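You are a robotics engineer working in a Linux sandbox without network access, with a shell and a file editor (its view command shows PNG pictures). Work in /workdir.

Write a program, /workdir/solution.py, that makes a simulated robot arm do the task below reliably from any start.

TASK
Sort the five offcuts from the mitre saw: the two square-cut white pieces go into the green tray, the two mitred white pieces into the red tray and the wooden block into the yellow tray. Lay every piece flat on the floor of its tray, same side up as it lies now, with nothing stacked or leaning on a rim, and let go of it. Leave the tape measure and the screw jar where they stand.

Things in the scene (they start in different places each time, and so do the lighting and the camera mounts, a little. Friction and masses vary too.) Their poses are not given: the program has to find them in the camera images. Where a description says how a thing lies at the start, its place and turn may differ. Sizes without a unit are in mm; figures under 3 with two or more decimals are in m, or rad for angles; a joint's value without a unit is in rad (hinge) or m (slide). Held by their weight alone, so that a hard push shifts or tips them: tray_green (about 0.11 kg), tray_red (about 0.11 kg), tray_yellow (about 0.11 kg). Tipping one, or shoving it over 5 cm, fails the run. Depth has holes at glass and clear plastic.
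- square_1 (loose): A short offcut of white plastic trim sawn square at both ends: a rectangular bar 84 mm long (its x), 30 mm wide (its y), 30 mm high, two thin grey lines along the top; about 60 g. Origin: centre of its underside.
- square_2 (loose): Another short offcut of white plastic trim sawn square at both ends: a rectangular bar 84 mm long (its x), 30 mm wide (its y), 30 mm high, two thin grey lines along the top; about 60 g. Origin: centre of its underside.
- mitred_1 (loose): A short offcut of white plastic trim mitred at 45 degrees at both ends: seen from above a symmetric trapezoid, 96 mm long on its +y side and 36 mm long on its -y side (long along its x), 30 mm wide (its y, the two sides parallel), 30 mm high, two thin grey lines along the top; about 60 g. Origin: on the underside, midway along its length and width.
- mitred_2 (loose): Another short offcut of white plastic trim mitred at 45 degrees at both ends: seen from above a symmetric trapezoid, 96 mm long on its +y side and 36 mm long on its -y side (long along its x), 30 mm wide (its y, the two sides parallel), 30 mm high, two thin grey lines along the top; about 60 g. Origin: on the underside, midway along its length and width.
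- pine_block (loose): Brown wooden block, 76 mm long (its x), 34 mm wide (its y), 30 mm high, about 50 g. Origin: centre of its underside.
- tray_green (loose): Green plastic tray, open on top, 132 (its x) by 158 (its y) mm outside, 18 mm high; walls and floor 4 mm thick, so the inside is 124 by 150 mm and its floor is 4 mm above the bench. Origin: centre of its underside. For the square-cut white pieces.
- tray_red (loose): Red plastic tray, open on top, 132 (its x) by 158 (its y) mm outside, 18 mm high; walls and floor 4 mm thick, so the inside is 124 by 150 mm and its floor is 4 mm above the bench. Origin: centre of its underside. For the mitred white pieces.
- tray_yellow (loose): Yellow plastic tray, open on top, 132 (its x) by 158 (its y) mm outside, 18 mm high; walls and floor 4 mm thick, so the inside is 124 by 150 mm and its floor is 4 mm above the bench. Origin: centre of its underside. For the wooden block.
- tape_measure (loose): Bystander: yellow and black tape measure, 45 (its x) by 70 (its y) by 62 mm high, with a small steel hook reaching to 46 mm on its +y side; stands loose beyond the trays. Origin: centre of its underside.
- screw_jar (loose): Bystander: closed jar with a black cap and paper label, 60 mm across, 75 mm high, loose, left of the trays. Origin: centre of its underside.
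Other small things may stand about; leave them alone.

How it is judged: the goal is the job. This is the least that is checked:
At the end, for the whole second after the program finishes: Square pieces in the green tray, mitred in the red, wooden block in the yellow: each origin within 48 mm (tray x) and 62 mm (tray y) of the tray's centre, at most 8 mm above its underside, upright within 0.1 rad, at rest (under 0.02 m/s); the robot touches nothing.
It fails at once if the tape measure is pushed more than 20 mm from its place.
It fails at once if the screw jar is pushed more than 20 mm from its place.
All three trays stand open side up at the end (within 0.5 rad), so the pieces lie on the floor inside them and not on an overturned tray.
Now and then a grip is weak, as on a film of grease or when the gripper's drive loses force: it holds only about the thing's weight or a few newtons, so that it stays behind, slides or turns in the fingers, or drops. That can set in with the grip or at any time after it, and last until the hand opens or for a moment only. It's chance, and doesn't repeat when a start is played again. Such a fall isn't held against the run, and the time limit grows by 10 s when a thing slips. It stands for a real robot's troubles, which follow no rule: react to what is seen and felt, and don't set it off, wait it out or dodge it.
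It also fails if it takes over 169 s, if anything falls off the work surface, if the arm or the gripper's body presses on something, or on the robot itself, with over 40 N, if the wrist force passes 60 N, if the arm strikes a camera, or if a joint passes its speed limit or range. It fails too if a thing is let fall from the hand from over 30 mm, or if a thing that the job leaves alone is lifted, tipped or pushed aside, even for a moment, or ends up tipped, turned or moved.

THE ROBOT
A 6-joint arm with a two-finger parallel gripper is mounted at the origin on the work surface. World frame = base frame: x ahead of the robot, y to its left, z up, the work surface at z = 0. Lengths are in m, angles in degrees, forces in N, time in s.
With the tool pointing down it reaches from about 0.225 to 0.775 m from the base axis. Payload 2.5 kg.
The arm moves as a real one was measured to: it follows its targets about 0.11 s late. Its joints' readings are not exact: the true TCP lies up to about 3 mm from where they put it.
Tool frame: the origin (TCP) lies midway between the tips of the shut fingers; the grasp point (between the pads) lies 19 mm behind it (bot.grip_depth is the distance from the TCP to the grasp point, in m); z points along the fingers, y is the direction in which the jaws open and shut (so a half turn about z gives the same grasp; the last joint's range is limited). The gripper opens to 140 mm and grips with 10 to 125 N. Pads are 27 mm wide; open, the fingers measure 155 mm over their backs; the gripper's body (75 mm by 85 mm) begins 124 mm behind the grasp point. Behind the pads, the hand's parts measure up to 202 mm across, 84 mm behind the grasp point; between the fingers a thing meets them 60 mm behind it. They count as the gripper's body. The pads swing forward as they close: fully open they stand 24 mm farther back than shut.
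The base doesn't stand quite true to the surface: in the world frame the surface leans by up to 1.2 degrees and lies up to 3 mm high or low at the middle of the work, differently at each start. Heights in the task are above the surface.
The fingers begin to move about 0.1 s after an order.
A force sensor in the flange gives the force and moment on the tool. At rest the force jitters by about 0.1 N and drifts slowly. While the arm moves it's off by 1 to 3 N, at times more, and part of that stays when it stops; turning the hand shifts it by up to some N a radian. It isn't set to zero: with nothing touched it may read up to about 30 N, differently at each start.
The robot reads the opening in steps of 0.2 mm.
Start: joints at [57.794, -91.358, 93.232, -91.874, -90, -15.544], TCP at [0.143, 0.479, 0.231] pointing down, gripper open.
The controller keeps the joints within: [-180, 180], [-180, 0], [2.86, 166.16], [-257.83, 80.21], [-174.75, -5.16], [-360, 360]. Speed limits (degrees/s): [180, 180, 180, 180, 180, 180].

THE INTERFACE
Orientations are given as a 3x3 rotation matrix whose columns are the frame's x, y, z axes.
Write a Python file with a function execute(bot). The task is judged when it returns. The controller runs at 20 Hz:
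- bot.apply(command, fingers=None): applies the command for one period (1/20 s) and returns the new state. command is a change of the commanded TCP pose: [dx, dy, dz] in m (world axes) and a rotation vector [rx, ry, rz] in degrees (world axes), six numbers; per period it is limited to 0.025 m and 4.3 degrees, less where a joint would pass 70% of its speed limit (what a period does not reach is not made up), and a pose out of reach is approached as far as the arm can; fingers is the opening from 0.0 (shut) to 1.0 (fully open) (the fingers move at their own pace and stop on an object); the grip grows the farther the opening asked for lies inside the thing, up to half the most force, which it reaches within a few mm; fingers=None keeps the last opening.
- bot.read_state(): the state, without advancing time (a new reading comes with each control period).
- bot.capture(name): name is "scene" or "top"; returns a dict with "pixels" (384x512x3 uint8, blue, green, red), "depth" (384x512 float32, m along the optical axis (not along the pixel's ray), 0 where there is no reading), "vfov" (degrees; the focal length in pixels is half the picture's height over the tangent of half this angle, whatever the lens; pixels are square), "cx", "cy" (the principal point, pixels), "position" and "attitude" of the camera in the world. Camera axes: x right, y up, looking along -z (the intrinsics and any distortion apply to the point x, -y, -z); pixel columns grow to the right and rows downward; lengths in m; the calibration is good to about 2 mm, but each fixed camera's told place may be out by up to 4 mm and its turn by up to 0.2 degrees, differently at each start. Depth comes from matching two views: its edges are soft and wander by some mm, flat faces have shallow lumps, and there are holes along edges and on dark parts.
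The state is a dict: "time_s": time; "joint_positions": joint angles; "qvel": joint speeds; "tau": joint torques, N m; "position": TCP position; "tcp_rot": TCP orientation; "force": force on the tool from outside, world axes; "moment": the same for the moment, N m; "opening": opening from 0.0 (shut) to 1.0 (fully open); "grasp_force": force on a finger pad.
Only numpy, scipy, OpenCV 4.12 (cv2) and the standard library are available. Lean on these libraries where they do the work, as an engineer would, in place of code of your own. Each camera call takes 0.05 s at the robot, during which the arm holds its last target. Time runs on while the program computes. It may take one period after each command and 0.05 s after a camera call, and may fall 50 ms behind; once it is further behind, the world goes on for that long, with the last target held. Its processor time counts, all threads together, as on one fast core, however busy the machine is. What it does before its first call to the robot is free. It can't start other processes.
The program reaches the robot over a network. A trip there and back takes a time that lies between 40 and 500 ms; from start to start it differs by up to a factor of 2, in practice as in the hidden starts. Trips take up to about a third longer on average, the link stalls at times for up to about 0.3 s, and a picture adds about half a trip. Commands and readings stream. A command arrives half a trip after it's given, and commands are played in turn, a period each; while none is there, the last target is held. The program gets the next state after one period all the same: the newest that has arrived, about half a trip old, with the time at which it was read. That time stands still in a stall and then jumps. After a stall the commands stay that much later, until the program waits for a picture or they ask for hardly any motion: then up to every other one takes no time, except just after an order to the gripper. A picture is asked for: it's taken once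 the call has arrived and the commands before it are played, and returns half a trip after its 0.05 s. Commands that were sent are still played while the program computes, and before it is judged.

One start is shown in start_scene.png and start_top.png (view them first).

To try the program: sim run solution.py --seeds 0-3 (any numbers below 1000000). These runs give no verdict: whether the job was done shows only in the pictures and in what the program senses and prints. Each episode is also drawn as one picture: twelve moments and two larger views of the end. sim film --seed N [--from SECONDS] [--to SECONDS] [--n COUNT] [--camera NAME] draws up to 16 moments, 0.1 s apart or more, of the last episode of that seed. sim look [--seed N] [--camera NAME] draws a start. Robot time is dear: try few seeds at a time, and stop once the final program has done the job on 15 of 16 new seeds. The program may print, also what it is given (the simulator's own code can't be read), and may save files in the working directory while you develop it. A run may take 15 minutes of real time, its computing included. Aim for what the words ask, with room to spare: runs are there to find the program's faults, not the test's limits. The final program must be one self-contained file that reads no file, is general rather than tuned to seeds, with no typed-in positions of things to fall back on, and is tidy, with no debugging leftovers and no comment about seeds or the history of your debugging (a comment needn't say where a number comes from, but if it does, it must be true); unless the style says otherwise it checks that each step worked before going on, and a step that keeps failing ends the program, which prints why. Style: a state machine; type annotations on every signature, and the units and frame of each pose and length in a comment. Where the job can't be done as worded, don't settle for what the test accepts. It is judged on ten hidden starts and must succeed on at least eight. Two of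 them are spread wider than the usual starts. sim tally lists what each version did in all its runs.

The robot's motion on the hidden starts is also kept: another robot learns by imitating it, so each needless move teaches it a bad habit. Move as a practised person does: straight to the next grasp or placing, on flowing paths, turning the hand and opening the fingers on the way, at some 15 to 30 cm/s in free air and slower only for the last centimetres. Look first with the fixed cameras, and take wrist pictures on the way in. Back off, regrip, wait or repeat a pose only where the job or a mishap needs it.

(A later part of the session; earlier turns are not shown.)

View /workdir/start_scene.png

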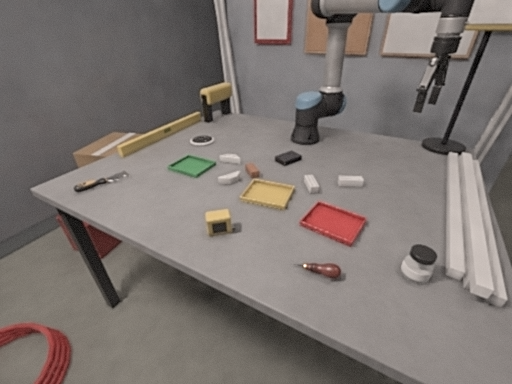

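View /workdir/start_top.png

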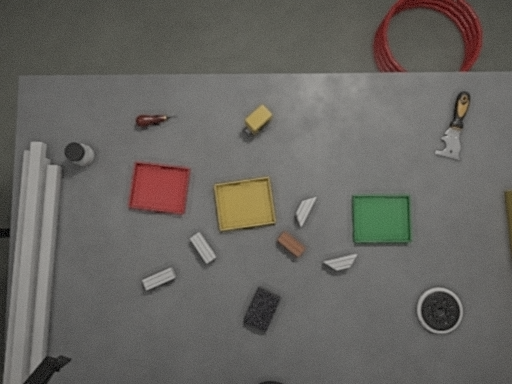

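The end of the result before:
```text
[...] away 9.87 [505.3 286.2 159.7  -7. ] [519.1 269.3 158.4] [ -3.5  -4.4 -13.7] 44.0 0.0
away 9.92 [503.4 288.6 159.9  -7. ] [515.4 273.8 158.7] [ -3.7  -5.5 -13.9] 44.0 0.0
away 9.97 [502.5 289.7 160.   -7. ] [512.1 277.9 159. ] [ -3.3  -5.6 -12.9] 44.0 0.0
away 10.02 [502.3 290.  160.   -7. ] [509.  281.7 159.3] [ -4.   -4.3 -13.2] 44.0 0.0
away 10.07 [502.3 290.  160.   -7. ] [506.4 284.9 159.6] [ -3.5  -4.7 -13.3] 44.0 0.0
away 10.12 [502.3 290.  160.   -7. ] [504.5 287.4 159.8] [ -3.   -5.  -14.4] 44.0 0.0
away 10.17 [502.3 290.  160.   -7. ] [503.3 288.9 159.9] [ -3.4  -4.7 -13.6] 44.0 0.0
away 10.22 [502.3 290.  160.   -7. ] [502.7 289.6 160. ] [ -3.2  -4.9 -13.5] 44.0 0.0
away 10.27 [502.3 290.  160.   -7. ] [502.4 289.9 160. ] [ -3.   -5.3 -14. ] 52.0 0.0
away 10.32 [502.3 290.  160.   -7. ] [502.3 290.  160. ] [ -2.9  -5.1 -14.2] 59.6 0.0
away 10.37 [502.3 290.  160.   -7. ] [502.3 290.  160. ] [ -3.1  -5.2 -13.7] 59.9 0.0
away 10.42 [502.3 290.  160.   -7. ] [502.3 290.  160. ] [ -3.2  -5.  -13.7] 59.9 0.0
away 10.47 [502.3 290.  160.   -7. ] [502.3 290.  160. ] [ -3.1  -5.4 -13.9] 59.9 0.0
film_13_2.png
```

View /workdir/pics/film_13_2.png

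```bash
cd /workdir; python3 - <<'E'
import pickle,numpy as np,cv2
log,pics=pickle.load(open('/workdir/exp1.pkl','rb'))
a=cv2.resize(pics[0]['pixels'][40:280,240:480],None,fx=4,fy=4,interpolation=cv2.INTER_CUBIC)
b=cv2.resize(pics[1]['pixels'][:, :384],(960,960),interpolation=cv2.INTER_CUBIC)
cv2.imwrite('m.png',np.hstack([a,b]))
E
```

View /workdir/m.png

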